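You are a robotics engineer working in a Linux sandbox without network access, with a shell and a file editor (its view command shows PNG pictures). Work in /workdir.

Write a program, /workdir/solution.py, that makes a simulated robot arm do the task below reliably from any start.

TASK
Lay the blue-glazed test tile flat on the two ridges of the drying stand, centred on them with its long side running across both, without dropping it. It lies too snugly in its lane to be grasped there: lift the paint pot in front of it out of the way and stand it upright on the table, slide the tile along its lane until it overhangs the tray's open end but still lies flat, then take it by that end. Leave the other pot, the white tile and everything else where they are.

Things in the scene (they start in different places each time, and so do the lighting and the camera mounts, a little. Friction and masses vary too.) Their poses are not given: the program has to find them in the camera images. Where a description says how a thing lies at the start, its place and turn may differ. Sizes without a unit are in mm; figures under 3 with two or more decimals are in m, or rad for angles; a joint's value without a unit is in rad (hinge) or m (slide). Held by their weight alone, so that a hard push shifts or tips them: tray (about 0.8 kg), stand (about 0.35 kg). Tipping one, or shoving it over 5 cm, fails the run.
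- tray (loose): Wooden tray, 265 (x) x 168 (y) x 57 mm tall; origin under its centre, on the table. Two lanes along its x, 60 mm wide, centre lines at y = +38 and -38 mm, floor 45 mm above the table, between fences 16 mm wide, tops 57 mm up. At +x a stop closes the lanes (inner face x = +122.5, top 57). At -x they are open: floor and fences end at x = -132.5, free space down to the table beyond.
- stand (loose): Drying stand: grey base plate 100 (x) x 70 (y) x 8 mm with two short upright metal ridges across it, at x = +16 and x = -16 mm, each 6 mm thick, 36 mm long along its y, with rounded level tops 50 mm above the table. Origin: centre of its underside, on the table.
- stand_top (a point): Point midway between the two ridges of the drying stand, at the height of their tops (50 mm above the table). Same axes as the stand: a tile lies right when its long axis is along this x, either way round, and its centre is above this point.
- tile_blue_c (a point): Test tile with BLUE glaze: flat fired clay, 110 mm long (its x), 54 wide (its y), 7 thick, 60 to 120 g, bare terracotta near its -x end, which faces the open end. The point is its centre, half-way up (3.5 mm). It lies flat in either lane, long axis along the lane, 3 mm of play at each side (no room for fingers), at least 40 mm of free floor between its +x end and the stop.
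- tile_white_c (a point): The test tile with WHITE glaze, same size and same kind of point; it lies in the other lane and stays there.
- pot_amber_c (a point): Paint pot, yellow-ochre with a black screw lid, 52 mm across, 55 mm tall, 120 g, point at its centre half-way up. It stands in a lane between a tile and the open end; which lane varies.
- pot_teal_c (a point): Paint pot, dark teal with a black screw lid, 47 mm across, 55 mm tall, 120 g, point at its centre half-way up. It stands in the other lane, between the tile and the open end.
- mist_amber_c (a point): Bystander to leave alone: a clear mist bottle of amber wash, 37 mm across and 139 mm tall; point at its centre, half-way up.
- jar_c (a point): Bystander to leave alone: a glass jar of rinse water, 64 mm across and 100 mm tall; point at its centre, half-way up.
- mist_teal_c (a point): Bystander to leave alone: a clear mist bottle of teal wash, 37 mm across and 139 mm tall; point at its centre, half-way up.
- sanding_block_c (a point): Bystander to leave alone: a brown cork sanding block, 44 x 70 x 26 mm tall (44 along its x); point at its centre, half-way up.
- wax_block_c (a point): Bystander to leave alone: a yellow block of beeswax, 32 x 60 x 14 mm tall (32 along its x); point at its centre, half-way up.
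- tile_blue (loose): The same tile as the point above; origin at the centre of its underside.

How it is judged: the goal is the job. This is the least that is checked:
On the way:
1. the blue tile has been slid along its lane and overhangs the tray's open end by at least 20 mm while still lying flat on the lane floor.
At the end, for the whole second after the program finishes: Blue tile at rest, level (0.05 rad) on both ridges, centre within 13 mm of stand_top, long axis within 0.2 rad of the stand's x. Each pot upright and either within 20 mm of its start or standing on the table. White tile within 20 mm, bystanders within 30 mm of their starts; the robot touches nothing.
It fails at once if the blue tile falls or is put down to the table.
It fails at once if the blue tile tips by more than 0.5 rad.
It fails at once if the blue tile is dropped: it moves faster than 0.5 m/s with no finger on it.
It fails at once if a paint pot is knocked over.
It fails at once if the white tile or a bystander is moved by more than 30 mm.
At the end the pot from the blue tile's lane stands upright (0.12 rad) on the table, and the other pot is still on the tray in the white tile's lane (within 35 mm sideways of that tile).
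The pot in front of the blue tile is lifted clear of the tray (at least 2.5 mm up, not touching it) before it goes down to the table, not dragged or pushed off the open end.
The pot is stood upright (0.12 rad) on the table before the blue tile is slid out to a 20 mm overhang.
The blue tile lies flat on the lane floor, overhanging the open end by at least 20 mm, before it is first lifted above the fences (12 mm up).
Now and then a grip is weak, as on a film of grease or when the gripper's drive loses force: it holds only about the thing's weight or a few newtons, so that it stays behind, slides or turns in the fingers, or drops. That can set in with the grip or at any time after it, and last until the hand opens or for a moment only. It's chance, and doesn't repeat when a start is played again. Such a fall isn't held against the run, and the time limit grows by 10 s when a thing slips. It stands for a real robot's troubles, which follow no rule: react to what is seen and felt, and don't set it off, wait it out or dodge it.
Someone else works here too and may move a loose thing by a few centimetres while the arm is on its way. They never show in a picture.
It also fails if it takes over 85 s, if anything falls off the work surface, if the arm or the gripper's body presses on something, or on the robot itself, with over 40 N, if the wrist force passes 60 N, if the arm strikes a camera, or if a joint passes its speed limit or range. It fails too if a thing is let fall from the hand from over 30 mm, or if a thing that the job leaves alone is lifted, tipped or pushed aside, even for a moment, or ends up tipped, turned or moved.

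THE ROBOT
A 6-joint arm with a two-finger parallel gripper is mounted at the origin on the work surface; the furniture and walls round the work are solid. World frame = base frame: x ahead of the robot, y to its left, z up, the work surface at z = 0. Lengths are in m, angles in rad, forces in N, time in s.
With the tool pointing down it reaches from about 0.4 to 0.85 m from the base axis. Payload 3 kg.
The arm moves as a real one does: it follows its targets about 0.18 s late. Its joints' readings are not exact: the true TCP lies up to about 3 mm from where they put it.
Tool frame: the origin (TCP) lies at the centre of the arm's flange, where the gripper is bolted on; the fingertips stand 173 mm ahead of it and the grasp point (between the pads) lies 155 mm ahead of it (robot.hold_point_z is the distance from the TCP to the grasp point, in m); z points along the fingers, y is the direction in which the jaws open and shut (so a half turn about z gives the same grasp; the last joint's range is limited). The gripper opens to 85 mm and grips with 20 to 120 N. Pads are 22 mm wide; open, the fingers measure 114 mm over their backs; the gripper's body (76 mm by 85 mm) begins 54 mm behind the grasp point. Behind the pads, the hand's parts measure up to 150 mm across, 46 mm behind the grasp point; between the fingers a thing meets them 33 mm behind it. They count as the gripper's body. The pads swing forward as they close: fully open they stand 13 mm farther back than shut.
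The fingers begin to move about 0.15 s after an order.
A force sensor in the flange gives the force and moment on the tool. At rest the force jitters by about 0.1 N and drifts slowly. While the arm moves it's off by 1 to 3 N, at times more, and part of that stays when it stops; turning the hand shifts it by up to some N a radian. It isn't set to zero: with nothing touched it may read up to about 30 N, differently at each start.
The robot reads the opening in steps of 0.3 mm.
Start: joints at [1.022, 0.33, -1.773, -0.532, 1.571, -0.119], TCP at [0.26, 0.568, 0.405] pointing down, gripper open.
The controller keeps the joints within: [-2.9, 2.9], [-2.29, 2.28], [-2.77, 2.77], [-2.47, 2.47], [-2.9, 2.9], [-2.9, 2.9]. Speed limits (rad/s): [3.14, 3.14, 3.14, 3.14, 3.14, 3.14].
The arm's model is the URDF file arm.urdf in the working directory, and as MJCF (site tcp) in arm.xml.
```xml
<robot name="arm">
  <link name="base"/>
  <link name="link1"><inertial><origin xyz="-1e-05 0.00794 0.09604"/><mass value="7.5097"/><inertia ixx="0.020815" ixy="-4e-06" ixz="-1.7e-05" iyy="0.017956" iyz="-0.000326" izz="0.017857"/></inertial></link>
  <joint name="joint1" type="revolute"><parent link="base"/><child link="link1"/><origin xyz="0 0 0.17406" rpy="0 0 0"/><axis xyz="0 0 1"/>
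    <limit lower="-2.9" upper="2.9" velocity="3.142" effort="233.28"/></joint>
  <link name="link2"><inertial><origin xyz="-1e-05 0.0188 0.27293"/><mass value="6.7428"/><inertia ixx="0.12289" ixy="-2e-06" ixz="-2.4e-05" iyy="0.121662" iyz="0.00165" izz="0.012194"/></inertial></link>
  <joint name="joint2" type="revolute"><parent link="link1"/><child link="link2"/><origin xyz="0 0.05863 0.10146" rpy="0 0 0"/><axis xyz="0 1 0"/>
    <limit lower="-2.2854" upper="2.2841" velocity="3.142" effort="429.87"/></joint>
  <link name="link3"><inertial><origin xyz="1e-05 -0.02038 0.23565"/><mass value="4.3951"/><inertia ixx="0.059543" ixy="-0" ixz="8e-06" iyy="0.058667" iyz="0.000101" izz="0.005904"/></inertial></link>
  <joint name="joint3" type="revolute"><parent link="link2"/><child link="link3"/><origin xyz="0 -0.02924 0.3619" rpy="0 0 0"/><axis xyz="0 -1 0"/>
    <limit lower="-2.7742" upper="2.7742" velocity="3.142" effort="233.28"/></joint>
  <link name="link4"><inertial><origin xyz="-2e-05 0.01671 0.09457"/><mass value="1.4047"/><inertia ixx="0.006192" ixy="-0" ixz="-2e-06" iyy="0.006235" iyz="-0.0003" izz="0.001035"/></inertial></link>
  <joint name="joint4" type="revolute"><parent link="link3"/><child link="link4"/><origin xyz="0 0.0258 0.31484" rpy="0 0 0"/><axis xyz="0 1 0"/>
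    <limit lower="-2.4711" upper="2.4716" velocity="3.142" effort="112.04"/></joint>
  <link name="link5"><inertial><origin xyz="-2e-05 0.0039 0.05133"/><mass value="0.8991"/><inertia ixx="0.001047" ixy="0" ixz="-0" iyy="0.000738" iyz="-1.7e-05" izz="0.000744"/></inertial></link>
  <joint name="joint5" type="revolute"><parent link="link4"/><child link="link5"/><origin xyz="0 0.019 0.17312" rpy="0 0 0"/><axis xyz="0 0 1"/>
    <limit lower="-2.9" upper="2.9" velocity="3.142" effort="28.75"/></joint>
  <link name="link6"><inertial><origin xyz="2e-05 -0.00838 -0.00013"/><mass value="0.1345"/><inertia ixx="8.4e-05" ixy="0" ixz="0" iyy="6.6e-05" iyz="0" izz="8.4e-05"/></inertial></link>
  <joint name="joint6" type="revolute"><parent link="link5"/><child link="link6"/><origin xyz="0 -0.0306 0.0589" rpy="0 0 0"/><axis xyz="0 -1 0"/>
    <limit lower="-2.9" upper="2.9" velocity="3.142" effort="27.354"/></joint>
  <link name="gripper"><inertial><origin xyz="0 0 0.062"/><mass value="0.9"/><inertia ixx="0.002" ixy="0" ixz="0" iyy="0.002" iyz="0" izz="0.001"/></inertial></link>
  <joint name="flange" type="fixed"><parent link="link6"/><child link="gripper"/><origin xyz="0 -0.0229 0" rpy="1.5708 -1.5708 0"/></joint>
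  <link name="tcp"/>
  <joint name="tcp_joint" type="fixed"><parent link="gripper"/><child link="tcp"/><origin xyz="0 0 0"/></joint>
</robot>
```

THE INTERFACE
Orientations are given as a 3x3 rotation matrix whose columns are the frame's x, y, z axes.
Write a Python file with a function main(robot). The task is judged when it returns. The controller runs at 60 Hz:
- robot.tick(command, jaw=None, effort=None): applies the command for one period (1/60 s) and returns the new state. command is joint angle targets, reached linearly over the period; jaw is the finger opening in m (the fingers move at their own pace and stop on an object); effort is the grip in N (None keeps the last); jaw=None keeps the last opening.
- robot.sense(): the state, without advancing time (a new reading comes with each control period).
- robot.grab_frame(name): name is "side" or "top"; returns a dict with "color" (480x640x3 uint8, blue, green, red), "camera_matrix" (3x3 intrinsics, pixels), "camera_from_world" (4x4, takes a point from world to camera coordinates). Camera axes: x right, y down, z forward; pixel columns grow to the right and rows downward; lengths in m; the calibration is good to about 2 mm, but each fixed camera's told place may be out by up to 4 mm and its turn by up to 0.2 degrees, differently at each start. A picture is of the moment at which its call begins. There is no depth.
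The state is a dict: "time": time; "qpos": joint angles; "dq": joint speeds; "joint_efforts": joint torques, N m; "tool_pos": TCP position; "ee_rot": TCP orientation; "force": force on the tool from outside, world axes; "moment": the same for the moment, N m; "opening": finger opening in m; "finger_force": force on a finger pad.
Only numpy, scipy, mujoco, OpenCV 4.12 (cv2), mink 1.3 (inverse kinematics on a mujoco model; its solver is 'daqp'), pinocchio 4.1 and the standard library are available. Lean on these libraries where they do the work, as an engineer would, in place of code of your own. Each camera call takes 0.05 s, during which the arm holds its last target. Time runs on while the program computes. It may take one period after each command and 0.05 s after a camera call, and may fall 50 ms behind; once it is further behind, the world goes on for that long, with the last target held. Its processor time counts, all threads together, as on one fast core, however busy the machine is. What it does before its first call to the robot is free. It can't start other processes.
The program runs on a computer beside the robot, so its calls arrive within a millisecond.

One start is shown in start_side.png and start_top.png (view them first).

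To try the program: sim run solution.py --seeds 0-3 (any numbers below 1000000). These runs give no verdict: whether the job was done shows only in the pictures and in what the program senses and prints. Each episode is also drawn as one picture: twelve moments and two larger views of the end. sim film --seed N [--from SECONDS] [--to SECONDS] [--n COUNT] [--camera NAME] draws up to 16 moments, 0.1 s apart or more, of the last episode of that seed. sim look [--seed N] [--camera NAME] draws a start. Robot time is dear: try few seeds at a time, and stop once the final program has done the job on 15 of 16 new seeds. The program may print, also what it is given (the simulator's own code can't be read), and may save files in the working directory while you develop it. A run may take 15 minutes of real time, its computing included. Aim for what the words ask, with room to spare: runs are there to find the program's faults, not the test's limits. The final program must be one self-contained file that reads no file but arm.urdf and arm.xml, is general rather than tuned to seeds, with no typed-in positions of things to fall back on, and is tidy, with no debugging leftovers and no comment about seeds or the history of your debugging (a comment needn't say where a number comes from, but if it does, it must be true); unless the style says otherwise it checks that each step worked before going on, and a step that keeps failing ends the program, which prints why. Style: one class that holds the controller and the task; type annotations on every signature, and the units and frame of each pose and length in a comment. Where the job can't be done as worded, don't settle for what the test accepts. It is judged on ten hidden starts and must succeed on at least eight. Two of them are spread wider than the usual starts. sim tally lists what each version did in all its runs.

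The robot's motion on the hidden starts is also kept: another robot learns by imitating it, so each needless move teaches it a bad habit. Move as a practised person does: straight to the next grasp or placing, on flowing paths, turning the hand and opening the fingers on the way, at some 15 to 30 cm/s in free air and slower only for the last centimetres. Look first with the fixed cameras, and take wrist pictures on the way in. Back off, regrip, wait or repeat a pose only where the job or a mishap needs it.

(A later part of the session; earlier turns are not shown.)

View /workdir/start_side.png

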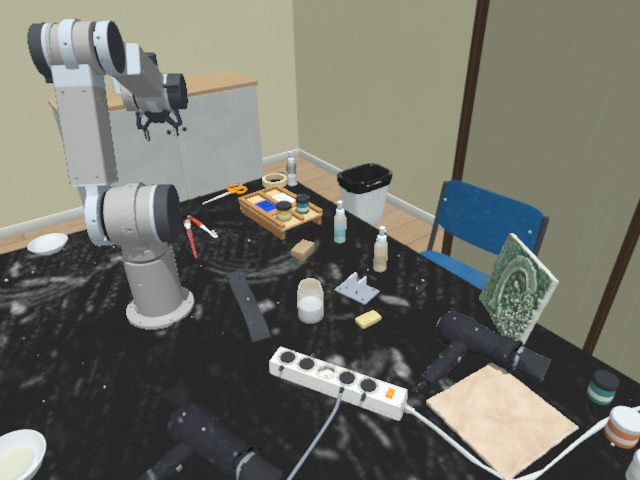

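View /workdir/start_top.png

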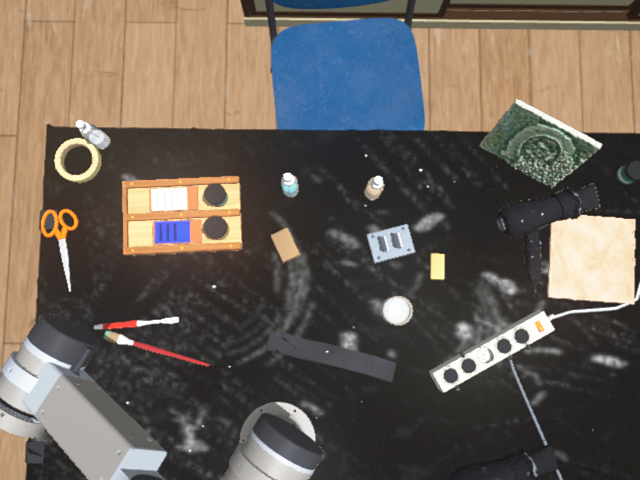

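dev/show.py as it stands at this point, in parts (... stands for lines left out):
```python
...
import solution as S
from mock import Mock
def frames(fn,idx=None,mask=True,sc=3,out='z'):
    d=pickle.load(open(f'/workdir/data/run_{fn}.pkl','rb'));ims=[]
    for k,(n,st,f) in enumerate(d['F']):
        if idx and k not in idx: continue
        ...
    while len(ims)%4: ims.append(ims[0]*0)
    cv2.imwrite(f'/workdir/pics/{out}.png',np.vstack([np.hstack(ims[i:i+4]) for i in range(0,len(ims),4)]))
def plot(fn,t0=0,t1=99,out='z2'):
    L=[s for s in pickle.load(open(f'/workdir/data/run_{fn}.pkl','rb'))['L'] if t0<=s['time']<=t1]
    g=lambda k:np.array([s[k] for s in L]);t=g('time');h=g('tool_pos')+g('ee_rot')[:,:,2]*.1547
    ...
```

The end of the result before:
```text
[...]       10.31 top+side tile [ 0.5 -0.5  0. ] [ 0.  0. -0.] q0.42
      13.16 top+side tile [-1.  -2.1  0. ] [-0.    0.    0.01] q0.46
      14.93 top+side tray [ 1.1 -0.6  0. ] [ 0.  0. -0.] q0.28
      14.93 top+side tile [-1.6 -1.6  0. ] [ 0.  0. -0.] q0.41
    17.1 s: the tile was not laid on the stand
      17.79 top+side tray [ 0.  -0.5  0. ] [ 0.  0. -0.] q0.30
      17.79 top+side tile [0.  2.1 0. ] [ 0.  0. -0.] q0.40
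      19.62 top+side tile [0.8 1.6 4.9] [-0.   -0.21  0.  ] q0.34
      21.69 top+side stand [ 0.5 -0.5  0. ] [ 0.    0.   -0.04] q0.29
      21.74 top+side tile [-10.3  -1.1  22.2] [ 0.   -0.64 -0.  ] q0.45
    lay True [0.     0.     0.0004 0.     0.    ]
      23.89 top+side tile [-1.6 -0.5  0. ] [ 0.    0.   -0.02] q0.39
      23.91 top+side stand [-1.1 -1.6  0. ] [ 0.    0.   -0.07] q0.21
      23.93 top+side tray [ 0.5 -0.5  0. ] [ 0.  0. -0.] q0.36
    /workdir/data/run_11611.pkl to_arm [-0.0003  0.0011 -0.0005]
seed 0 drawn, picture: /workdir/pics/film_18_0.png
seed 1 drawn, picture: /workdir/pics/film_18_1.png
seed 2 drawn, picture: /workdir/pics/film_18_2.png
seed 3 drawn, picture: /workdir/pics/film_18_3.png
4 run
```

```bash
cd /workdir; dev/s "plot(53104,8,19);plot(11611,2,25,out='z4');frames(89979,range(20,36))"; wc -l solution.py
```

View /workdir/pics/z2.png

View /workdir/pics/z4.png

View /workdir/pics/z.png

```text
670 solution.py
```

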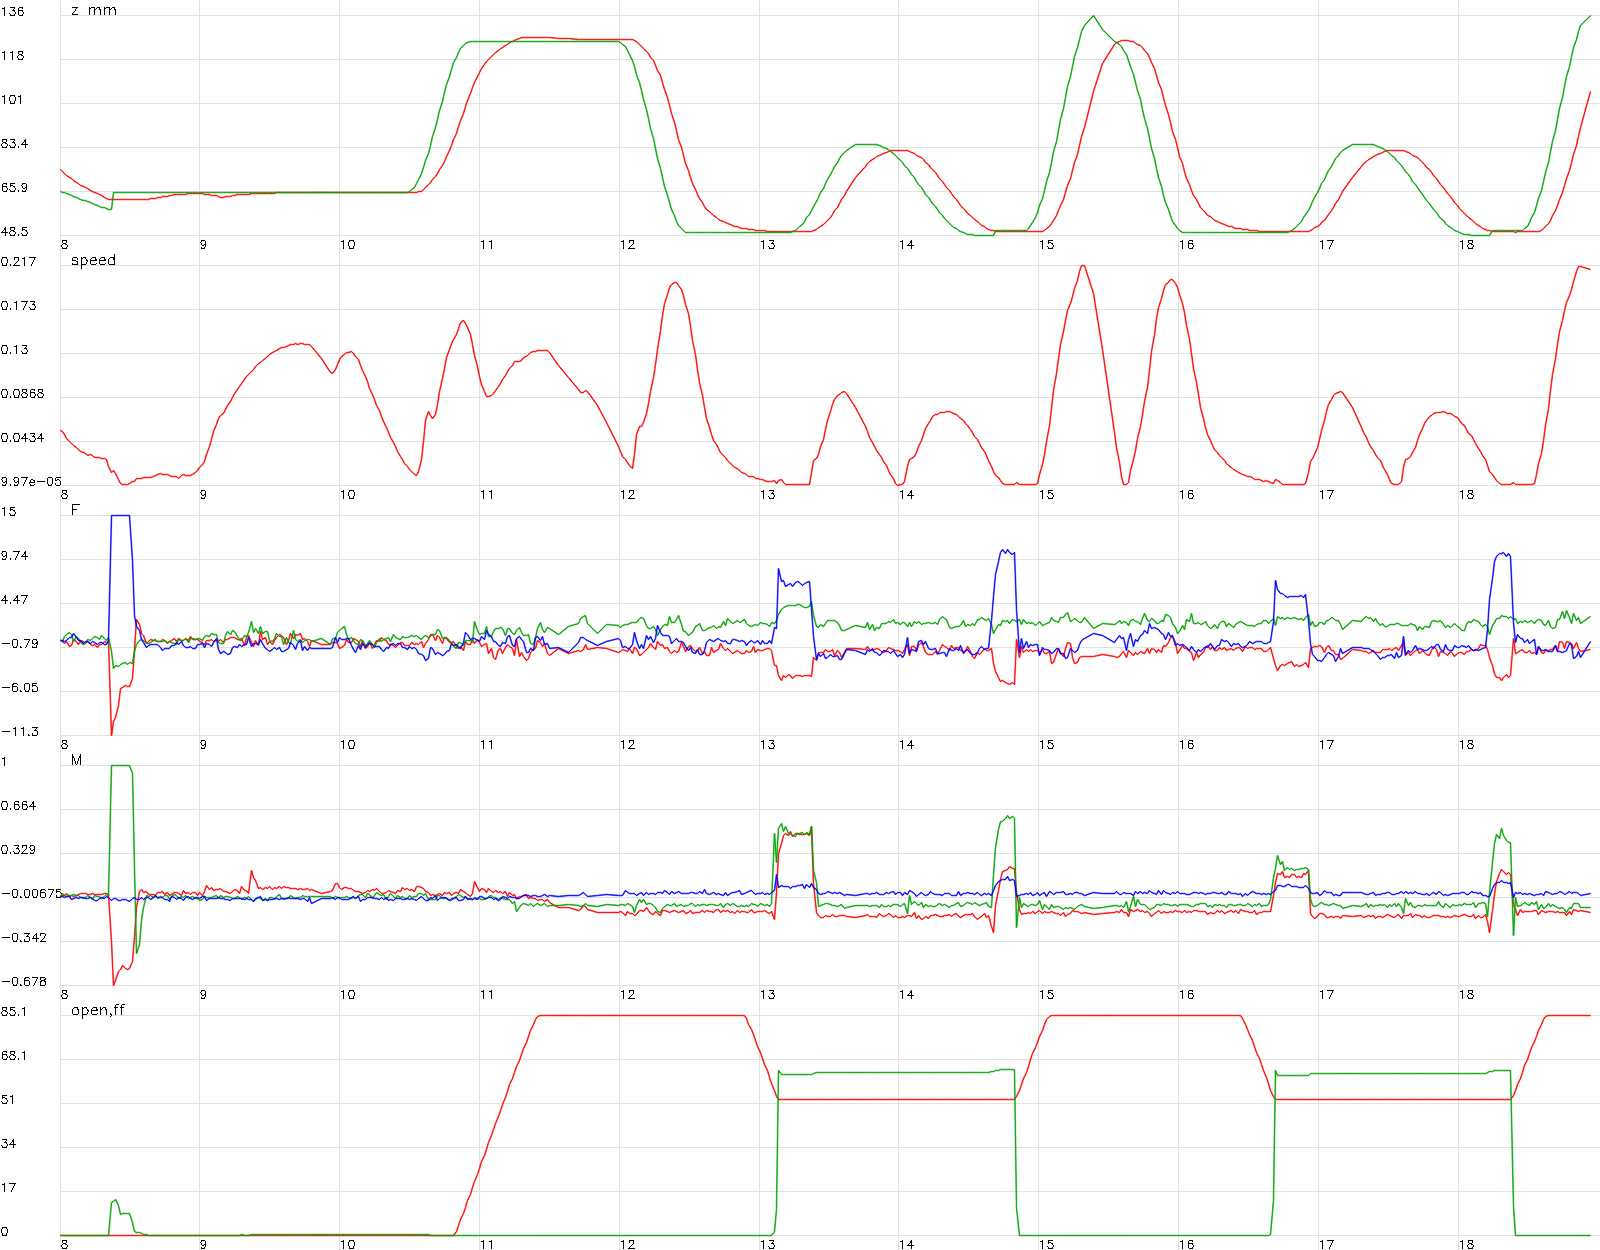

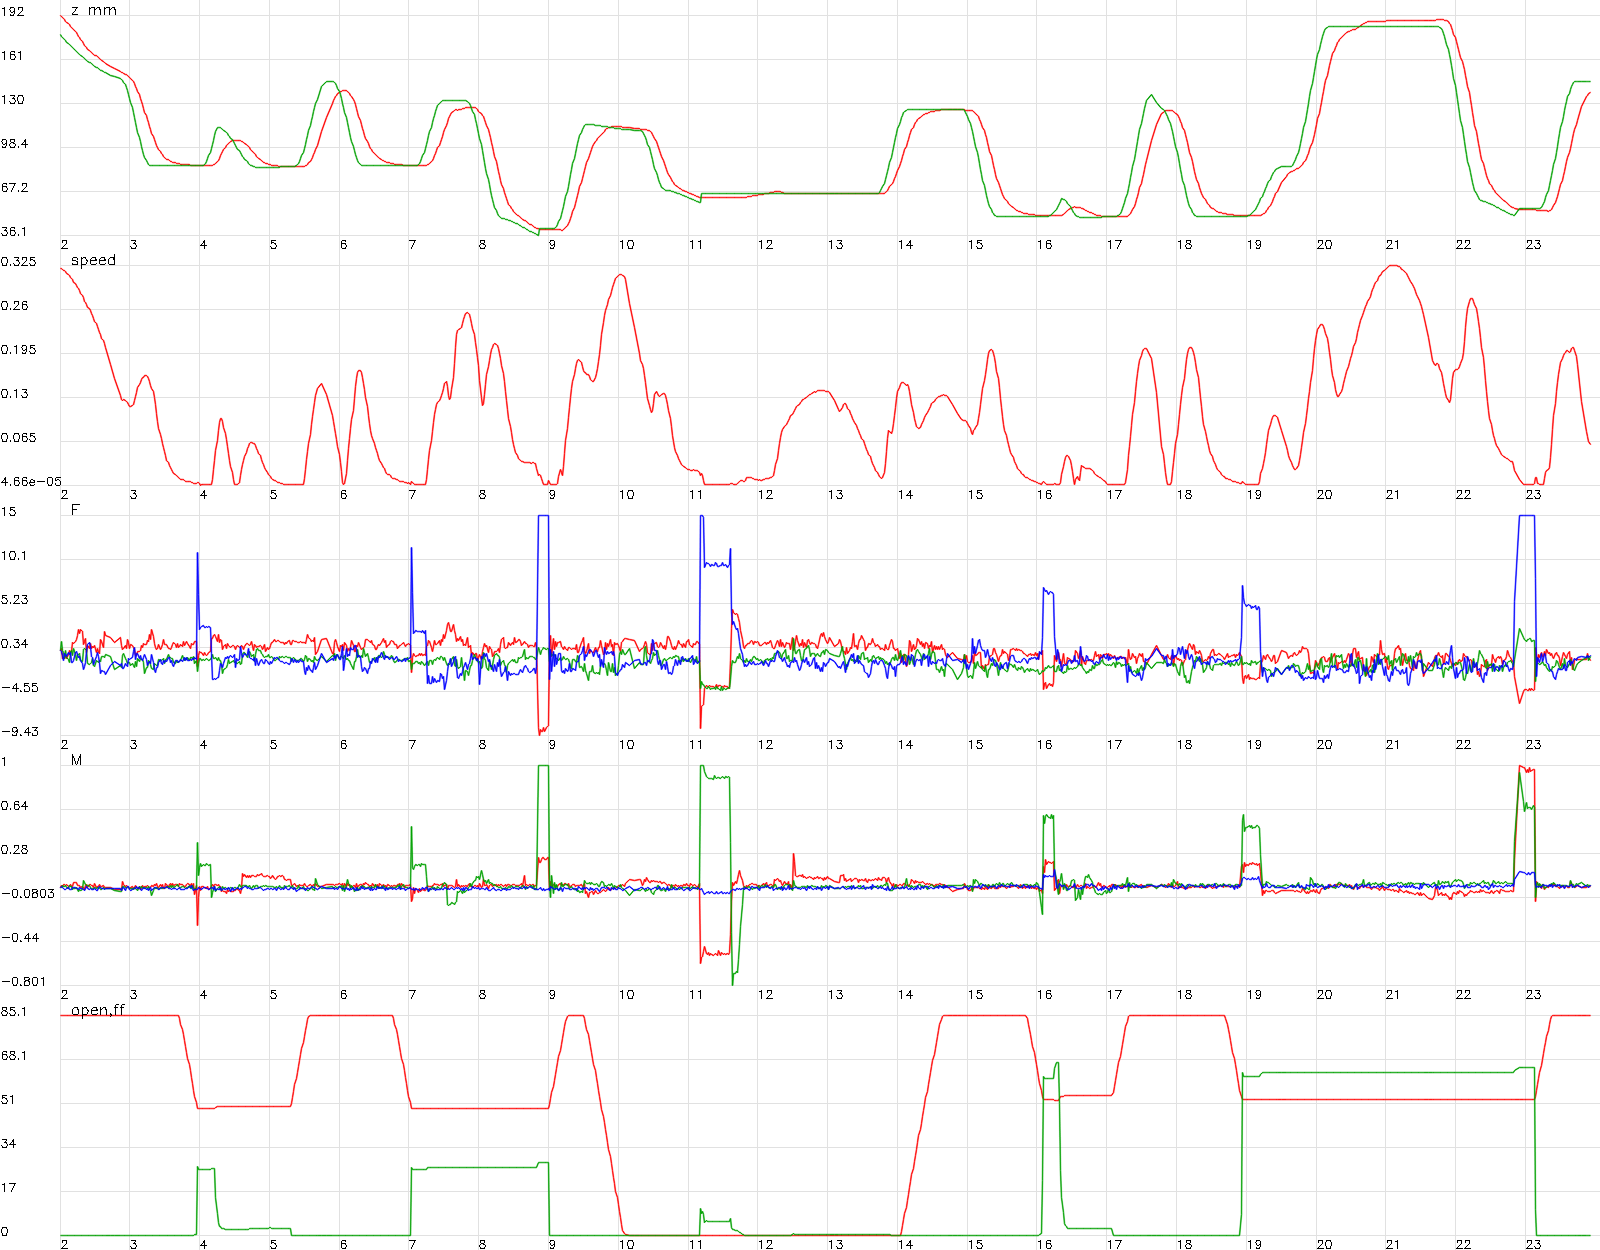

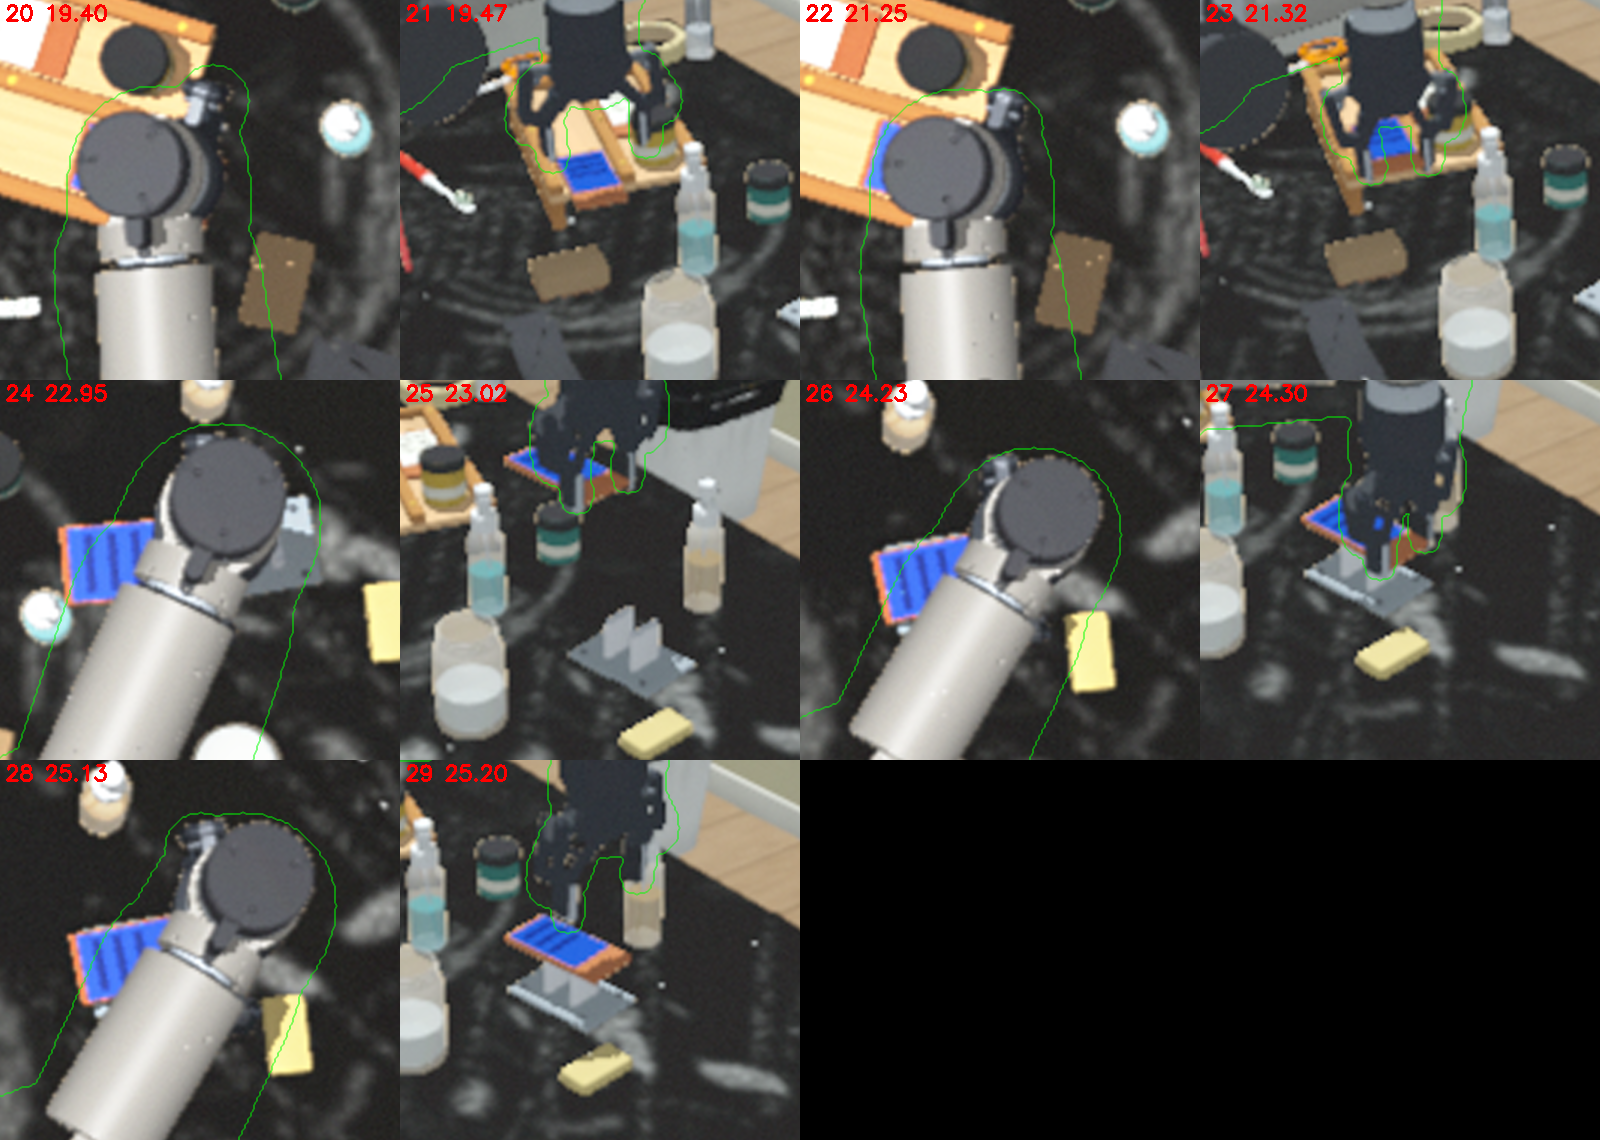

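```bash
cd /workdir; cat > dev/ed.py <<'E'
s=open('/workdir/solution.py').read()
def rep(a,b):
    global s
    assert s.count(a)==1,a
    s=s.replace(a,b)
def between(a,b,new):
    global s
    i=s.index(a);j=s.index(b,i) if b else len(s)
    s=s[:i]+new+s[j:]
def save(): open('/workdir/solution.py','w').write(s)
E
cat > dev/edit2.py <<'E'
from ed import *
rep('TIP_DROP = 0.018 ','TIP_DROP = 0.0175 ')
rep('TIP_HALF = 0.008 ','TIP_HALF = 0.0065 ')
rep('RIDGE_Z = 0.05\n','RIDGE_X, RIDGE_Z = 0.016, 0.05\n')
rep('SEEN = 0.2 ','SEEN = 0.15 ')
rep('''OVERHANG = 0.040 ''','''PUSH_Z = 0.003  # m, fingertips above the lane floor
OVERHANG = 0.040 ''')
rep('''        self.held = np.eye(4)  # tile's pose in the hand frame
''','''        self.held = np.eye(4)  # tile's pose in the hand frame
        self.feel_floor = False  # whether the next push is to find the lane floor by touch
''')
rep('''def touch_down(self, place: Array, slow: float, back_off: float = 0.0, pace: float = 0.018,''','''def touch_down(self, place: Array, slow: float, back_off: float = 0.0, pace: float = 0.015,''')
rep('place - [0, 0, 0.006], speed=pace','place - [0, 0, 0.004], speed=pace')
rep('self.touch_down(place + [0, 0, 0.005], 0.03','self.touch_down(place + [0, 0, 0.003], 0.03')
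rep('''    def descend(self, place: Array) -> bool:
        """Lower the open hand to a world place (m); if it meets something, lift it off and return False."""
        self.stroke(place)
        self.wait(lambda: self.bumped() or self.arrived(0.005), 3.0)''','''    def descend(self, place: Array, within: float) -> bool:
        """Lower the empty hand to `within` (m) of a world place (m); if it meets something, return False."""
        self.stroke(place)
        self.wait(lambda: self.bumped() or self.arrived(within), 3.0)''')
between("        limbs = list(zip(","        clear = np.ones",'''        limbs = list(zip(joints[:-1], joints[1:], (0.08, 0.08, 0.07, 0.045, 0.045, 0.045)))  # ends, radius (m)
        limbs.append((joints[3], joints[3], 0.09))
        half = self.state["opening"] / 2
        parts = [((0, 0, 0.15), (0, 0, 0.095), 0.042)]  # the same in the hand frame
        for sign in (-1, 1):
            parts.append(((0, sign * 0.048, 0.07), (0, sign * (half + 0.018), 0.04), 0.019))
            parts.append(((0, sign * (half + 0.008), 0.04), (0, sign * (half + 0.004), -0.005), 0.011))
        limbs += [((view["hand"] @ [*a, 1])[:3], (view["hand"] @ [*b, 1])[:3], radius) for a, b, radius in parts]
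''')
rep('''        jump = np.einsum("mnc,nc->mn", (inner - outer)[..., :3], np.float32(rows[:, 7:]))
''','''        ceiling = 0.7 if thing == "tile" else np.inf  # keeps stripes and shadows on the glaze from counting
        jump = np.subtract(*(np.minimum(np.einsum("mnc,nc->mn", side[..., :3], np.float32(rows[:, 7:])), ceiling)
                             for side in (inner, outer)))
''')
between("    def track(self","    # ---------------------------------------------------------------- task",'''    def track(self, views: list[View], thing: str, span: tuple[float, float, float], turn: float = 0.0) -> bool:
        """Search round a thing's last pose (see `match`); if it fits clearly better elsewhere, adopt that and say so."""
        _, staying = self.match(views, thing, self.seen[thing], (0.0035, 0.0035, 0))
        pose, quality = self.match(views, thing, self.seen[thing], span, turn)
        moved = quality > max(SEEN, 1.15 * staying)
        if moved:
            self.seen[thing] = pose
        return moved

    def track_tray(self, contents: list[str]) -> bool:
        """Follow the tray and the things in the blue tile's lane; tell whether any has moved."""
        views, before = self.look_both(), self.seen["tray"]
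        moved = self.track(views, "tray", (0.06, 0.06, 0), 0.25)
        for thing in contents:
            x = np.linalg.solve(before, self.seen[thing])[0, 3]
            self.seen[thing] = self.in_lane(x)
            if self.track(views, thing, (0.05, 0.004, 0)):
                self.seen[thing], moved = self.in_lane(self.in_tray(self.seen[thing])[0]), True
        return moved

    def tile_in_hand(self, views: list[View], slide: float, droop: float) -> tuple[Array, float]:
        """The held tile's pose in the hand frame and its contrast.

        It may have slid by `slide` (m) in the fingers and sunk about the pads by `droop` (rad).
        """
        pivot = self.pose(np.linalg.inv(self.held)[0, 3], 0, 0)
        guess = self.held @ pivot @ self.pose(0, 0, 0, 0, droop / 2) @ np.linalg.inv(pivot)
        return self.match([self.riding(view) for view in views], "tile", guess, (slide, 0.006, slide),
                          droop / 2 + 0.1, axis=1, pivot_x=pivot[0, 3])

    def clear_view(self) -> list[View]:
        """Swing the arm aside from where it has lost something, and take a picture with each camera."""
        self.go(self.over(self.goal, CARRY_Z), lead=0.015)
        swing = -np.copysign(0.7, self.goal[1])
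        self.go(self.pose(0, 0, 0, swing)[:3, :3] @ self.goal[:3], self.goal[3] + swing, 0.0)
        views = self.look_both()
        self.track(views, "tray", (0.06, 0.06, 0), 0.25)
        self.track(views, "stand", (0.06, 0.06, 0), 0.4)
        return views

    def refind_pot(self, lost_at: Array) -> None:
        """Find the pot again, upright in its lane or on the table near the world place `lost_at` (m)."""
        views = self.clear_view()
        pose, quality = max(self.match(views, self.pot, self.in_lane(-0.08), (0.05, 0.004, 0)),
                            self.match(views, self.pot, self.pose(*lost_at[:2], 0), (0.09, 0.09, 0)),
                            key=lambda fit: fit[1])
        if quality < 0.1:
            raise RuntimeError("the pot slipped from the fingers and is not to be seen upright")
        self.seen[self.pot] = pose

    def refind_tile(self) -> None:
        """Find the tile again wherever it lies flat."""
        views = self.clear_view()
        guesses = [self.find_tile(views[0], z)[0] for z in (0.0, 0.025, FLOOR_Z)]
        pose, quality = max((self.match(views, "tile", guess, (0.004, 0.004, 0.011)) for guess in guesses),
                            key=lambda fit: fit[1])
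        if quality < SEEN:
            raise RuntimeError("the tile slipped from the fingers and is not to be seen glaze up")
        self.seen["tile"] = pose
        if self.lies_in_lane("tile"):
            self.seen["tile"] = self.in_lane(self.in_tray(pose)[0])

''')
rep('''    def reach(self''','''    def in_lane(self, x: float) -> Array:
        """Pose on the floor of the blue tile's lane, on its centre line at `x` (m, tray frame)."""
        return self.seen["tray"] @ self.pose(x, self.lane, FLOOR_Z)

    def lies_in_lane(self, thing: str) -> bool:
        """Whether a thing was last seen on the floor of the blue tile's lane."""
        x, y, z = self.in_tray(self.seen[thing])
        return abs(x) < TRAY_HALF[0] and abs(y - self.lane) < 0.008 and abs(z - FLOOR_Z) < 0.008

    def overhang(self) -> float:
        """How far the tile's end stands out beyond the tray's open end (m)."""
        return TILE_HALF[0] - TRAY_HALF[0] - self.in_tray(self.seen["tile"])[0]

    def reach(self''')
rep('''        guess = self.seen["tray"] @ self.pose(-0.09, self.lane, FLOOR_Z)
        pots = {name: self.match([top], name, guess, (0.03, 0.008, 0)) for name in ("wide pot", "slim pot")}''','''        pots = {name: self.match([top], name, self.in_lane(-0.08), (0.04, 0.008, 0)) for name in ("wide pot", "slim pot")}''')
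between('    def approach(self',None,'''    def approach(self, target: Callable[[], tuple[Array, float]], moved: Callable[[], bool], lead: float) -> None:
        """Head for a target (world place in m, heading in rad), looking again `lead` (m) before it."""
        for _ in range(ATTEMPTS):
            place, heading = target()
            self.go(place, self.nearest_heading(heading, self.goal[3]), 0.0, lead=lead)
            if not moved():
                self.wait(lambda: np.linalg.norm(self.to_go()[:3]) < 0.012, 2.0)
                return
            lead = 0.005
        raise RuntimeError("the target keeps moving")

    def across_lane(self) -> float:
        """Hand heading (rad, world) at which the jaws travel along the lane."""
        return self.yaw(self.seen["tray"]) + np.pi / 2

    def turn_for(self, heading: float, things: list[str]) -> float:
        """The heading (rad, world), give or take half turns, that keeps the last joint mid-range over the things."""
        return self.nearest_heading(heading, np.mean([np.arctan2(*self.seen[t][1::-1, 3]) for t in things]))

    def move_pot(self) -> bool:
        """Lift the pot out of the tile's way and stand it on the table."""
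        in_lane = self.lies_in_lane(self.pot)
        hover = self.over(self.reach(self.pot, 0, 0, 0), HOVER_Z + 0.02)
        self.stroke(hover, self.turn_for(self.across_lane(), [self.pot]))
        self.approach(lambda: (self.over(self.reach(self.pot, 0, 0, 0), hover[2]), self.across_lane()),
                      lambda: in_lane and self.track_tray(["tile", self.pot]), 0.035)
        start, park = self.reach(self.pot, 0, 0, POT_GRIP_Z), self.parking_place()
        if not self.descend(start, 0.008):
            return False
        crosses = self.in_tray(self.pose(*park))[1] * self.lane < 0
        z = FLOOR_Z + POT_GRIP_Z + (POT_HEIGHT + 0.03 if crosses else 0.046)
        if not (self.grip(POT_EFFORT, sum(POT_RADII))
                and self.go(self.over(start, z), lead=0.012, alarm=self.slipping)):
            self.put_back(start)
            return False
        if self.go(self.over(park, z), lead=0.02, alarm=self.dropped):
            self.touch_down(park + [0, 0, POT_GRIP_Z], 0.03 if self.slipping() else 0.006, alarm=self.dropped)
        lost = self.dropped() or self.goal[2] > POT_GRIP_Z + POT_HEIGHT / 2
        self.release()
        if lost:
            self.refind_pot(self.goal[:3].copy())
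            x, y, z = self.in_tray(self.seen[self.pot])
            return z < FLOOR_Z / 2 and (abs(y - self.lane) > 0.085 or x > -TRAY_HALF[0] + 0.02 or x < -0.22)
        self.go(self.over(park, HOVER_Z + (0.015 if crosses else -0.01)), lead=0.03)
        return True

    def behind_tile(self) -> Array:
        """World place (m) of the grasp point with the shut fingertips on the lane floor behind the tile."""
        rear = self.in_tray(self.seen["tile"])[0] + TILE_HALF[0]
        return self.reach("tray", min(rear + 0.023, (rear + STOP_X) / 2), self.lane, FLOOR_Z + TIP_DROP)

    def enter_lane(self) -> bool:
        """Bring the shut fingertips down behind the tile, just clear of the floor."""
        self.jaw = 0.0
        self.stroke(self.over(self.behind_tile(), HOVER_Z - 0.015), self.turn_for(self.across_lane(), ["tray"]))
        self.approach(lambda: (self.over(self.behind_tile(), HOVER_Z - 0.015), self.across_lane()),
                      lambda: self.track_tray(["tile"]), 0.035)
        floor = self.behind_tile()
        self.wait(lambda: self.state["opening"] < 0.01, 1.0)
        if not self.feel_floor:
            return self.descend(floor + [0, 0, PUSH_Z], 0.003)
        touched = self.touch_down(floor, 0.006, back_off=PUSH_Z)
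        error = self.goal[2] - PUSH_Z - floor[2]
        if not touched or abs(error) > 0.005:
            return False
        self.to_arm[2] += error
        return self.wait(lambda: self.hand()[2, 3] > self.goal[2] - PUSH_Z / 2, 1.0)

    def push_tile(self) -> bool:
        """Push the tile along its lane until it overhangs."""
        unloaded, reach_x = np.mean(self.forces, axis=0), TIP_HALF + TILE_HALF[0]
        final_x = TILE_HALF[0] - TRAY_HALF[0] - OVERHANG  # m, tray frame: the tile's centre

        def dragging() -> bool:
            return np.linalg.norm(np.median(np.array(self.forces)[-7:], axis=0) - unloaded) > 6

        def end() -> Array:
            return self.reach("tray", final_x + reach_x, self.lane, FLOOR_Z + TIP_DROP + PUSH_Z)

        if not self.go(end(), speed=0.09, lead=min(0.04, (OVERHANG - self.overhang()) / 2), alarm=dragging):
            return False
        # The tile now rests against the fingertips, which ties the cameras to the arm along the lane.
        views = self.look_both()
        hand = views[0]["hand"].copy()
        hand[:3, 3] -= self.to_arm
        x = self.in_tray(hand)[0] - reach_x
        if x < self.in_tray(self.seen["tile"])[0] - 0.015:
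            pose, quality = self.match([self.riding(view) for view in views], "tile",
                                       np.linalg.solve(hand, self.in_lane(x)), (0.02, 0.004, 0), 0.06)
            error = self.in_tray(hand @ pose)[0] - x
            self.seen["tile"] = self.in_lane(x)
            if quality < SEEN or abs(error) > 0.014:
                self.halt()
                return False
            self.to_arm -= error * self.seen["tray"][:3, 0]
        self.seen["tile"] = self.in_lane(final_x)
        if not self.go(end(), alarm=dragging):
            return False
        self.wait(lambda: self.arrived(0.003), 0.6)
        self.go(self.over(self.goal[:3] + 0.006 * self.seen["tray"][:3, 0], HOVER_Z), lead=0.04)
        return True

    def take_tile(self) -> bool:
        """Grip the tile across its width, by the overhanging end if it is in its lane, and start to lift it."""
        in_lane = self.lies_in_lane("tile")
        x = TILE_GRIP_X if in_lane else 0.0
        z = HOVER_Z if in_lane and self.goal[2] < CARRY_Z else CARRY_Z
        self.jaw = JAW_OPEN
        self.stroke(self.over(self.reach("tile", x, 0, 0), z),
                    self.turn_for(self.yaw(self.seen["tile"]), ["tile", "stand"]))
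        self.approach(lambda: (self.over(self.reach("tile", x, 0, 0), z), self.yaw(self.seen["tile"])),
                      lambda: in_lane and self.track_tray(["tile"]), 0.025)
        start = self.reach("tile", x, 0, TILE_GRIP_Z)
        start[2] = max(start[2], TIP_DROP - 0.001 + self.to_arm[2])
        if (in_lane and self.overhang() < LEAST_OVERHANG) or not self.descend(start, 0.006):
            return False
        self.held = np.linalg.solve(self.pose(*(start - self.to_arm), self.goal[3]), self.seen["tile"])
        if self.grip(TILE_EFFORT, 2 * TILE_HALF[1]):
            self.stroke(start + [0, 0, 0.04], speed=0.07)
            self.wait(lambda: self.slipping() or self.hand()[2, 3] > start[2] + 0.018, 1.5)
            if not self.slipping():
                pose, quality = self.tile_in_hand([self.look("side")], 0.002, 0.3)
                if not self.slipping() and (quality < SEEN or -pose[2, 0] < 0.14):
                    return True
        self.put_back(start)
        if not in_lane:
            self.refind_tile()
        return False

    def on_ridges(self, heading: float) -> Array:
        """Seen pose of a tile centred on the ridges, turned the way round that is nearest to `heading` (rad)."""
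        stand = self.seen["stand"]
        return self.pose(*stand[:2, 3], RIDGE_Z, self.nearest_heading(self.yaw(stand), heading))

    def laying_target(self, droop: float = 0.0) -> Array:
        """Hand target that rests the held tile on the far ridge, sloping down by `droop` (rad) from the fingers."""
        tile = (self.on_ridges(self.yaw(self.pose(*self.goal) @ self.held))
                @ self.pose(RIDGE_X, 0, 0, 0, droop) @ self.pose(-RIDGE_X, 0, 0))
        hand = tile @ np.linalg.inv(self.held)
        heading = self.goal[3] + (self.yaw(hand) - self.goal[3] + np.pi) % (2 * np.pi) - np.pi
        return np.r_[hand[:3, 3] + self.to_arm, heading, np.arctan2(-hand[2, 0], hand[2, 2])]

    def carry_tile(self) -> bool:
        """Carry the held tile over the bystanders to above the stand; tell whether it is still held."""
        target = self.laying_target()
        return (self.go(self.over(self.goal, CARRY_Z), lead=0.045, alarm=self.dropped)
                and self.go(self.over(target, CARRY_Z), target[3], lead=0.035, alarm=self.dropped))

    def lay_tile(self) -> bool:
        """Lower the tile onto the ridges, allowing for a moved stand and for a tile that has sunk in the fingers."""
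        views = self.look_both()
        pose, quality = self.tile_in_hand(views, 0.011, 1.5)
        droop = np.arctan2(-pose[2, 0], pose[2, 2]) if quality > SEEN else 0.0
        for _ in range(ATTEMPTS):
            if not self.track(views, "stand", (0.06, 0.06, 0), 0.4):
                break
            target = self.laying_target()
            self.go(self.over(target, CARRY_Z), target[3], lead=0.005)
            views = self.look_both()
        if droop > 0.15:
            return self.lay_drooping_tile(pose, droop)
        target = self.laying_target()
        self.wait(lambda: np.linalg.norm(self.to_go()[:3]) < 0.015, 2.0)
        self.touch_down(target[:3], 0.02 if self.slipping() else 0.005, alarm=self.dropped)
        return not self.dropped()

    def lay_drooping_tile(self, held: Array, droop: float) -> bool:
        """Lay down a tile that has sunk by `droop` (rad) to the pose `held` in the hand frame.

        A firm grip is tilted to level it; what slope is left is taken out by rolling it over the far ridge.
        """
        slope = droop if self.slipping() else max(droop - 0.6, 0.0)
        level, self.held = self.held, held
        first = self.laying_target(slope)
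        pivot = self.pose(np.linalg.inv(level)[0, 3], 0, 0)
        self.go(self.over(first, CARRY_Z), first[3], first[4], lead=0.005, alarm=self.dropped)
        self.touch_down(first[:3] + [0, 0, 0.004 if slope else 0.0], 0.015, alarm=self.dropped)
        self.effort = 20.0 if slope else self.effort
        for left in np.linspace(slope, 0, int(np.ceil(slope / 0.2)) + 1)[1:]:
            self.held = held @ pivot @ self.pose(0, 0, 0, 0, left - slope) @ np.linalg.inv(pivot)
            self.go(self.laying_target(left)[:3], lead=0.003 if left else 0.0)
        self.wait(lambda: self.arrived(0.002), 0.5)
        return not self.dropped()

    def tile_laid(self, views: list[View]) -> bool:
        """Whether the tile is seen lying centred on the ridges."""
        wanted = self.on_ridges(self.yaw(self.seen["tile"]))
        pose, quality = self.match(views, "tile", wanted, (0.025, 0.025, 0), 0.25)
        error = np.linalg.solve(wanted, pose)
        return quality > SEEN and np.linalg.norm(error[:2, 3]) < 0.01 and abs(self.yaw(error)) < 0.15

    def move_tile(self) -> bool:
        """Take the tile from where it lies to the stand."""
        if self.lies_in_lane("tile") and self.overhang() < LEAST_OVERHANG:
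            if not (self.enter_lane() and self.push_tile()):
                self.feel_floor = True
                return False
        if not self.take_tile():
            return False
        laid = self.carry_tile() and self.lay_tile()
        self.seen["tile"] = self.pose(*self.goal) @ self.held
        self.release()
        if laid:
            self.go(self.over(self.goal, HOVER_Z + 0.02), pitch=0.0)
            if self.tile_laid(self.look_both()):
                return True
        self.refind_tile()
        return self.tile_laid(self.look_both())

    def repeat(self, action: Callable[[], bool], failure: str) -> None:
        """Try an action until it works, lifting the hand clear between tries."""
        for _ in range(ATTEMPTS):
            if action():
                return
            print(f"{self.state['time']:.1f} s: {failure}")
            self.go(self.over(self.goal, max(self.goal[2], HOVER_Z)), lead=0.01)
        raise RuntimeError(f"{failure} in {ATTEMPTS} tries")

    def run(self) -> None:
        """Do the job, or print why it had to stop."""
        try:
            self.survey()
            self.repeat(self.move_pot, "the pot was not moved to the table")
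            self.repeat(self.move_tile, "the tile was not laid on the stand")
        except RuntimeError as reason:
            print(f"Stopped: {reason}.")
        else:
            print("The tile lies on the stand.")


def main(robot: Any) -> None:
    TileJob(robot).run()
''')
save()
E
python dev/edit2.py
cat > dev/replay.py <<'E'
from show import *
np.set_printoptions(precision=1,suppress=True,linewidth=200)
rng=np.random.default_rng(0)
def setup(fn):
    d=pickle.load(open(f'/workdir/data/run_{fn}.pkl','rb'));F=d['F']
    j=S.TileJob(Mock({'s':F[0][1],'top':[F[0][2]],'side':[F[1][2]]}));j.survey();j.step=lambda:None
    def view(k):
        n,st,f=F[k];j.robot.st=st;j.robot.d[n]=[f];return j.look(n)
    return d,j,view
if __name__=='__main__':
  for fn in sys.argv[1:]:
    d,j,view=setup(fn);F=d['F'];T=np.array([f[1]['time'] for f in F]);print(fn)
    for t,names,thing,guess,p,q in d['M']:
        if t<1: continue
        k=np.searchsorted(T,t)-1
        vs=[view(k-1),view(k)] if len(names)==2 else [view(k)]
        if thing in('tray','stand') and np.linalg.norm(guess-p)>0 or thing.endswith('pot'):
            true=j.seen[thing].copy();o=[]
            for r in range(5):
                a=rng.uniform(0,6.3);m=rng.uniform(.015,.045)*(r>0)
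                j.seen[thing]=true@(j.pose(m*np.cos(a),m*np.sin(a),0,rng.uniform(-.2,.2)*(r>0)) if thing in('tray','stand') else j.pose(m*np.cos(a),0,0))
                mv=j.track(vs,thing,(.06,.06,0),.3) if thing in('tray','stand') else j.track(vs,thing,(.05,.004,0))
                e=np.linalg.solve(true,j.seen[thing]);o.append('%d:%.1f/%.2f'%(mv,np.linalg.norm(e[:2,3])*1e3,j.yaw(e)))
            j.seen[thing]=true;print('  %.1f'%t,thing,*o,'q%.2f'%j.match(vs,thing,true,(.004,.004,0))[1])
        if thing=='tile' and abs(guess[2,0])>.1:
            flip=0 if guess[0,0]>0 else np.pi
            j.held=j.pose(0,0,0,flip)@j.pose(.037,0,-.005);j.to_arm=np.array({'89979':[-.0025,-.0011,0],'61612':[.0042,-.006,0],'53104':[-.0028,-.0034,0],'11611':[0,.001,0]}[fn])
            pp,q=j.tile_in_hand(vs[-1:],.002,.3) if abs(guess[2,0])<.3 else j.tile_in_hand(vs,.011,1.5)
            print('  %.1f inhand'%t,'droop %.2f'%-pp[2,0],np.linalg.solve(j.held,pp)[:3,3]*1e3,'q%.2f'%q)
    park=j.parking_place()
    for k in range(4,len(F)-1,2):
        vs=[view(k),view(k+1)];p,q=j.match(vs,j.pot,j.pose(*park[:2],0),(.09,.09,0));print('   pot@%.0f'%T[k],(p[:2,3]-park[:2])*1e3,'%.2f/%.2f'%(q,j.match(vs,j.pot,j.in_lane(-.08),(.05,.004,0))[1]),end='')
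    print()
E
python dev/replay.py 89979 61612 53104 11611
```

```text
89979
  2.0 tray 0:0.0/-0.00 1:0.3/0.00 1:0.3/0.00 1:0.2/0.00 1:0.3/0.00 q0.37
  2.0 slim pot 0:0.0/-0.00 1:0.5/-0.00 1:0.5/-0.00 1:0.5/-0.00 1:0.5/-0.00 q0.29
  7.6 tray 0:0.0/-0.00 1:0.3/0.00 1:0.1/0.00 1:0.3/0.00 1:0.1/0.00 q0.37
  12.0 tray 0:0.0/-0.00 1:0.4/0.00 1:0.3/0.00 1:0.7/0.00 1:0.2/0.00 q0.35
  12.3 tray 0:0.0/-0.00 1:0.2/0.00 1:0.0/-0.00 1:0.3/0.00 1:0.1/0.00 q0.38
  14.1 inhand droop 0.03 [-0.9 -0.5 -2.9] q0.43
  15.9 tray 0:0.0/-0.00 1:0.4/0.01 1:0.3/0.01 1:0.3/0.01 1:0.3/0.01 q0.40
  16.1 tray 0:0.0/-0.00 1:0.3/0.01 1:0.4/0.01 1:0.5/0.01 1:0.5/0.01 q0.39
  17.9 inhand droop 0.04 [ 2.7 -1.  -4.1] q0.41
  19.6 tray 0:0.0/-0.00 1:0.6/0.01 1:0.7/0.01 1:0.6/0.00 1:0.5/0.01 q0.40
  21.4 inhand droop 0.04 [ 2.7  0.  -3.9] q0.42
  23.1 stand 0:0.0/-0.00 1:0.4/0.00 1:0.5/-0.00 1:0.6/-0.00 1:0.9/-0.00 q0.24
  23.1 inhand droop 0.01 [ 3.3  1.6 -3.3] q0.43
  25.3 stand 0:0.0/-0.00 1:7.2/0.00 1:7.4/-0.00 1:7.4/0.00 1:7.5/0.01 q0.24
  25.3 tray 0:0.0/-0.00 1:0.1/0.01 1:0.4/0.01 1:0.3/0.00 1:0.1/0.01 q0.43
   pot@7 [-86.  -68.1] 0.09/0.05   pot@10 [-86.  -68.1] 0.09/0.10   pot@12 [-86.  -68.1] 0.09/0.08   pot@12 [-85.  -66.6] 0.09/0.13   pot@14 [-85.  -66.6] 0.09/0.23   pot@16 [-85.  -66.6] 0.09/0.14   pot@16 [-86.  -68.1] 0.09/0.13   pot@18 [-85.  -66.6] 0.09/0.20   pot@19 [-86.  -68.1] 0.09/0.14   pot@21 [-85.  -66.6] 0.09/0.22   pot@23 [-71.6 -27.3] 0.09/0.03   pot@24 [-85.  -66.6] 0.09/-0.01   pot@25 [-86.  -68.1] 0.09/0.07
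61612
  2.7 wide pot 0:0.0/-0.00 1:1.0/-0.00 0:4.2/-0.00 0:5.3/-0.00 1:0.2/-0.00 q0.21
  7.2 tray 0:0.0/-0.00 1:0.4/0.01 1:0.3/0.01 1:0.3/0.01 1:0.2/0.01 q0.37
  11.4 tray 0:0.0/-0.00 1:0.5/-0.00 1:0.5/-0.00 1:0.4/-0.00 1:0.3/-0.00 q0.37
  11.7 tray 0:0.0/-0.00 1:0.5/-0.01 1:0.7/-0.00 1:0.5/-0.01 1:0.6/-0.01 q0.35
  13.5 inhand droop -0.02 [ 0.1  0.3 -2. ] q0.37
  15.9 inhand droop 0.01 [ 0.4 -1.6 -1.6] q0.42
  18.1 stand 0:0.0/-0.00 1:1.1/0.01 1:1.1/0.00 1:0.9/0.01 1:1.0/0.00 q0.31
  18.1 tray 0:0.0/-0.00 1:1.0/0.00 1:0.6/0.00 1:0.5/0.00 1:0.7/0.00 q0.42
   pot@7 [-81.6 -23.4] 0.14/0.08   pot@10 [-2.2  5.5] 0.12/0.08   pot@11 [-3.4  3.9] 0.13/0.18   pot@11 [-3.4  3.9] 0.14/0.17   pot@13 [-80.7  83.4] 0.14/0.08   pot@16 [-81.1 -22.9] 0.14/0.08   pot@17 [ 37.9 -12.1] 0.08/0.02   pot@18 [-63.4  -6.6] 0.13/0.02
53104
  3.0 tray 0:0.0/-0.00 1:0.3/0.00 1:0.6/0.00 1:0.4/-0.00 1:0.6/-0.00 q0.41
  3.0 wide pot 0:0.0/-0.00 0:6.6/-0.00 1:0.7/-0.00 1:0.2/-0.00 1:0.2/-0.00 q0.25
  7.5 tray 0:0.0/-0.00 1:0.2/0.00 1:0.1/0.00 1:0.6/0.00 1:0.2/0.00 q0.38
  11.7 tray 0:0.0/-0.00 1:0.9/-0.01 1:0.8/-0.01 1:0.7/-0.00 1:0.7/-0.00 q0.38
  12.0 tray 0:0.0/-0.00 1:0.9/-0.00 1:0.8/-0.00 1:0.9/-0.00 1:1.0/-0.01 q0.38
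  13.8 inhand droop 0.17 [-0.8 -5.5 -7.4] q0.42
  15.5 tray 0:0.0/-0.00 1:0.7/0.00 1:0.6/-0.00 1:0.8/0.00 1:0.8/0.00 q0.39
  17.4 inhand droop 0.19 [-0.8 -5.5 -7.3] q0.41
  19.1 tray 0:0.0/-0.00 1:0.7/0.00 1:0.8/0.00 1:0.5/0.00 1:0.5/0.00 q0.39
  20.9 inhand droop 0.19 [-0.9 -5.5 -7.5] q0.41
  22.6 tray 0:0.0/-0.00 1:0.5/-0.00 1:0.5/-0.00 1:0.8/0.00 1:0.8/0.00 q0.39
   pot@7 [-49.5  58.9] 0.09/0.02   pot@10 [-33.4  48.9] 0.07/0.10   pot@12 [-49.5  21. ] 0.09/0.09   pot@12 [-45.5  49. ] 0.09/0.09   pot@14 [8.4 9.2] 0.09/0.17   pot@15 [-49.5  30.6] 0.11/0.10   pot@17 [8.4 9.3] 0.09/0.18   pot@19 [-49.5  29.9] 0.11/0.10   pot@21 [8.4 6.1] 0.09/0.18   pot@22 [-49.5  30. ] 0.11/0.10
11611
  2.9 wide pot 0:0.0/-0.00 1:1.0/-0.00 1:1.2/-0.00 1:1.0/-0.00 1:1.1/-0.00 q0.29
  5.9 tray 0:0.0/-0.00 1:0.5/-0.00 1:0.2/-0.00 1:0.3/-0.01 1:0.6/-0.00 q0.37
  5.9 wide pot 0:0.0/-0.00 1:4.0/-0.00 1:3.8/-0.00 0:2.2/-0.00 1:3.2/-0.00 q0.27
  14.9 tray 0:0.0/-0.00 1:1.3/-0.00 1:1.3/-0.00 1:1.3/-0.00 1:1.3/-0.00 q0.28
  17.8 tray 0:0.0/-0.00 1:0.5/-0.01 1:0.3/-0.01 1:0.6/-0.00 1:0.4/-0.00 q0.29
  19.6 inhand droop -0.01 [ 0.8  3.9 -1.3] q0.33
  21.7 stand 0:0.0/-0.00 1:1.0/-0.03 1:1.2/-0.03 1:1.1/-0.03 1:0.7/-0.04 q0.28
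  21.7 inhand droop 0.03 [-1.2 -0.   0.7] q0.41
  23.9 stand 0:0.0/-0.00 1:1.7/-0.07 1:2.1/-0.07 1:1.9/-0.07 1:1.8/-0.07 q0.18
  23.9 tray 0:0.0/-0.00 1:1.1/-0.00 1:0.9/-0.01 1:0.8/-0.01 1:0.5/-0.01 q0.39
   pot@6 [ -7.3 -55. ] 0.05/0.27   pot@10 [0. 0.] 0.08/0.08   pot@13 [ 1.2 -0.2] 0.07/0.14   pot@15 [ 1.1 -1.8] 0.18/0.21   pot@18 [ 1.1 -1.6] 0.16/0.21   pot@19 [ 1.1 -1.8] 0.16/0.06   pot@22 [42.9 53.4] 0.08/0.08   pot@23 [ 4.5 -5.8] 0.08/0.01   pot@24 [42.9 52.9] 0.08/0.02
```

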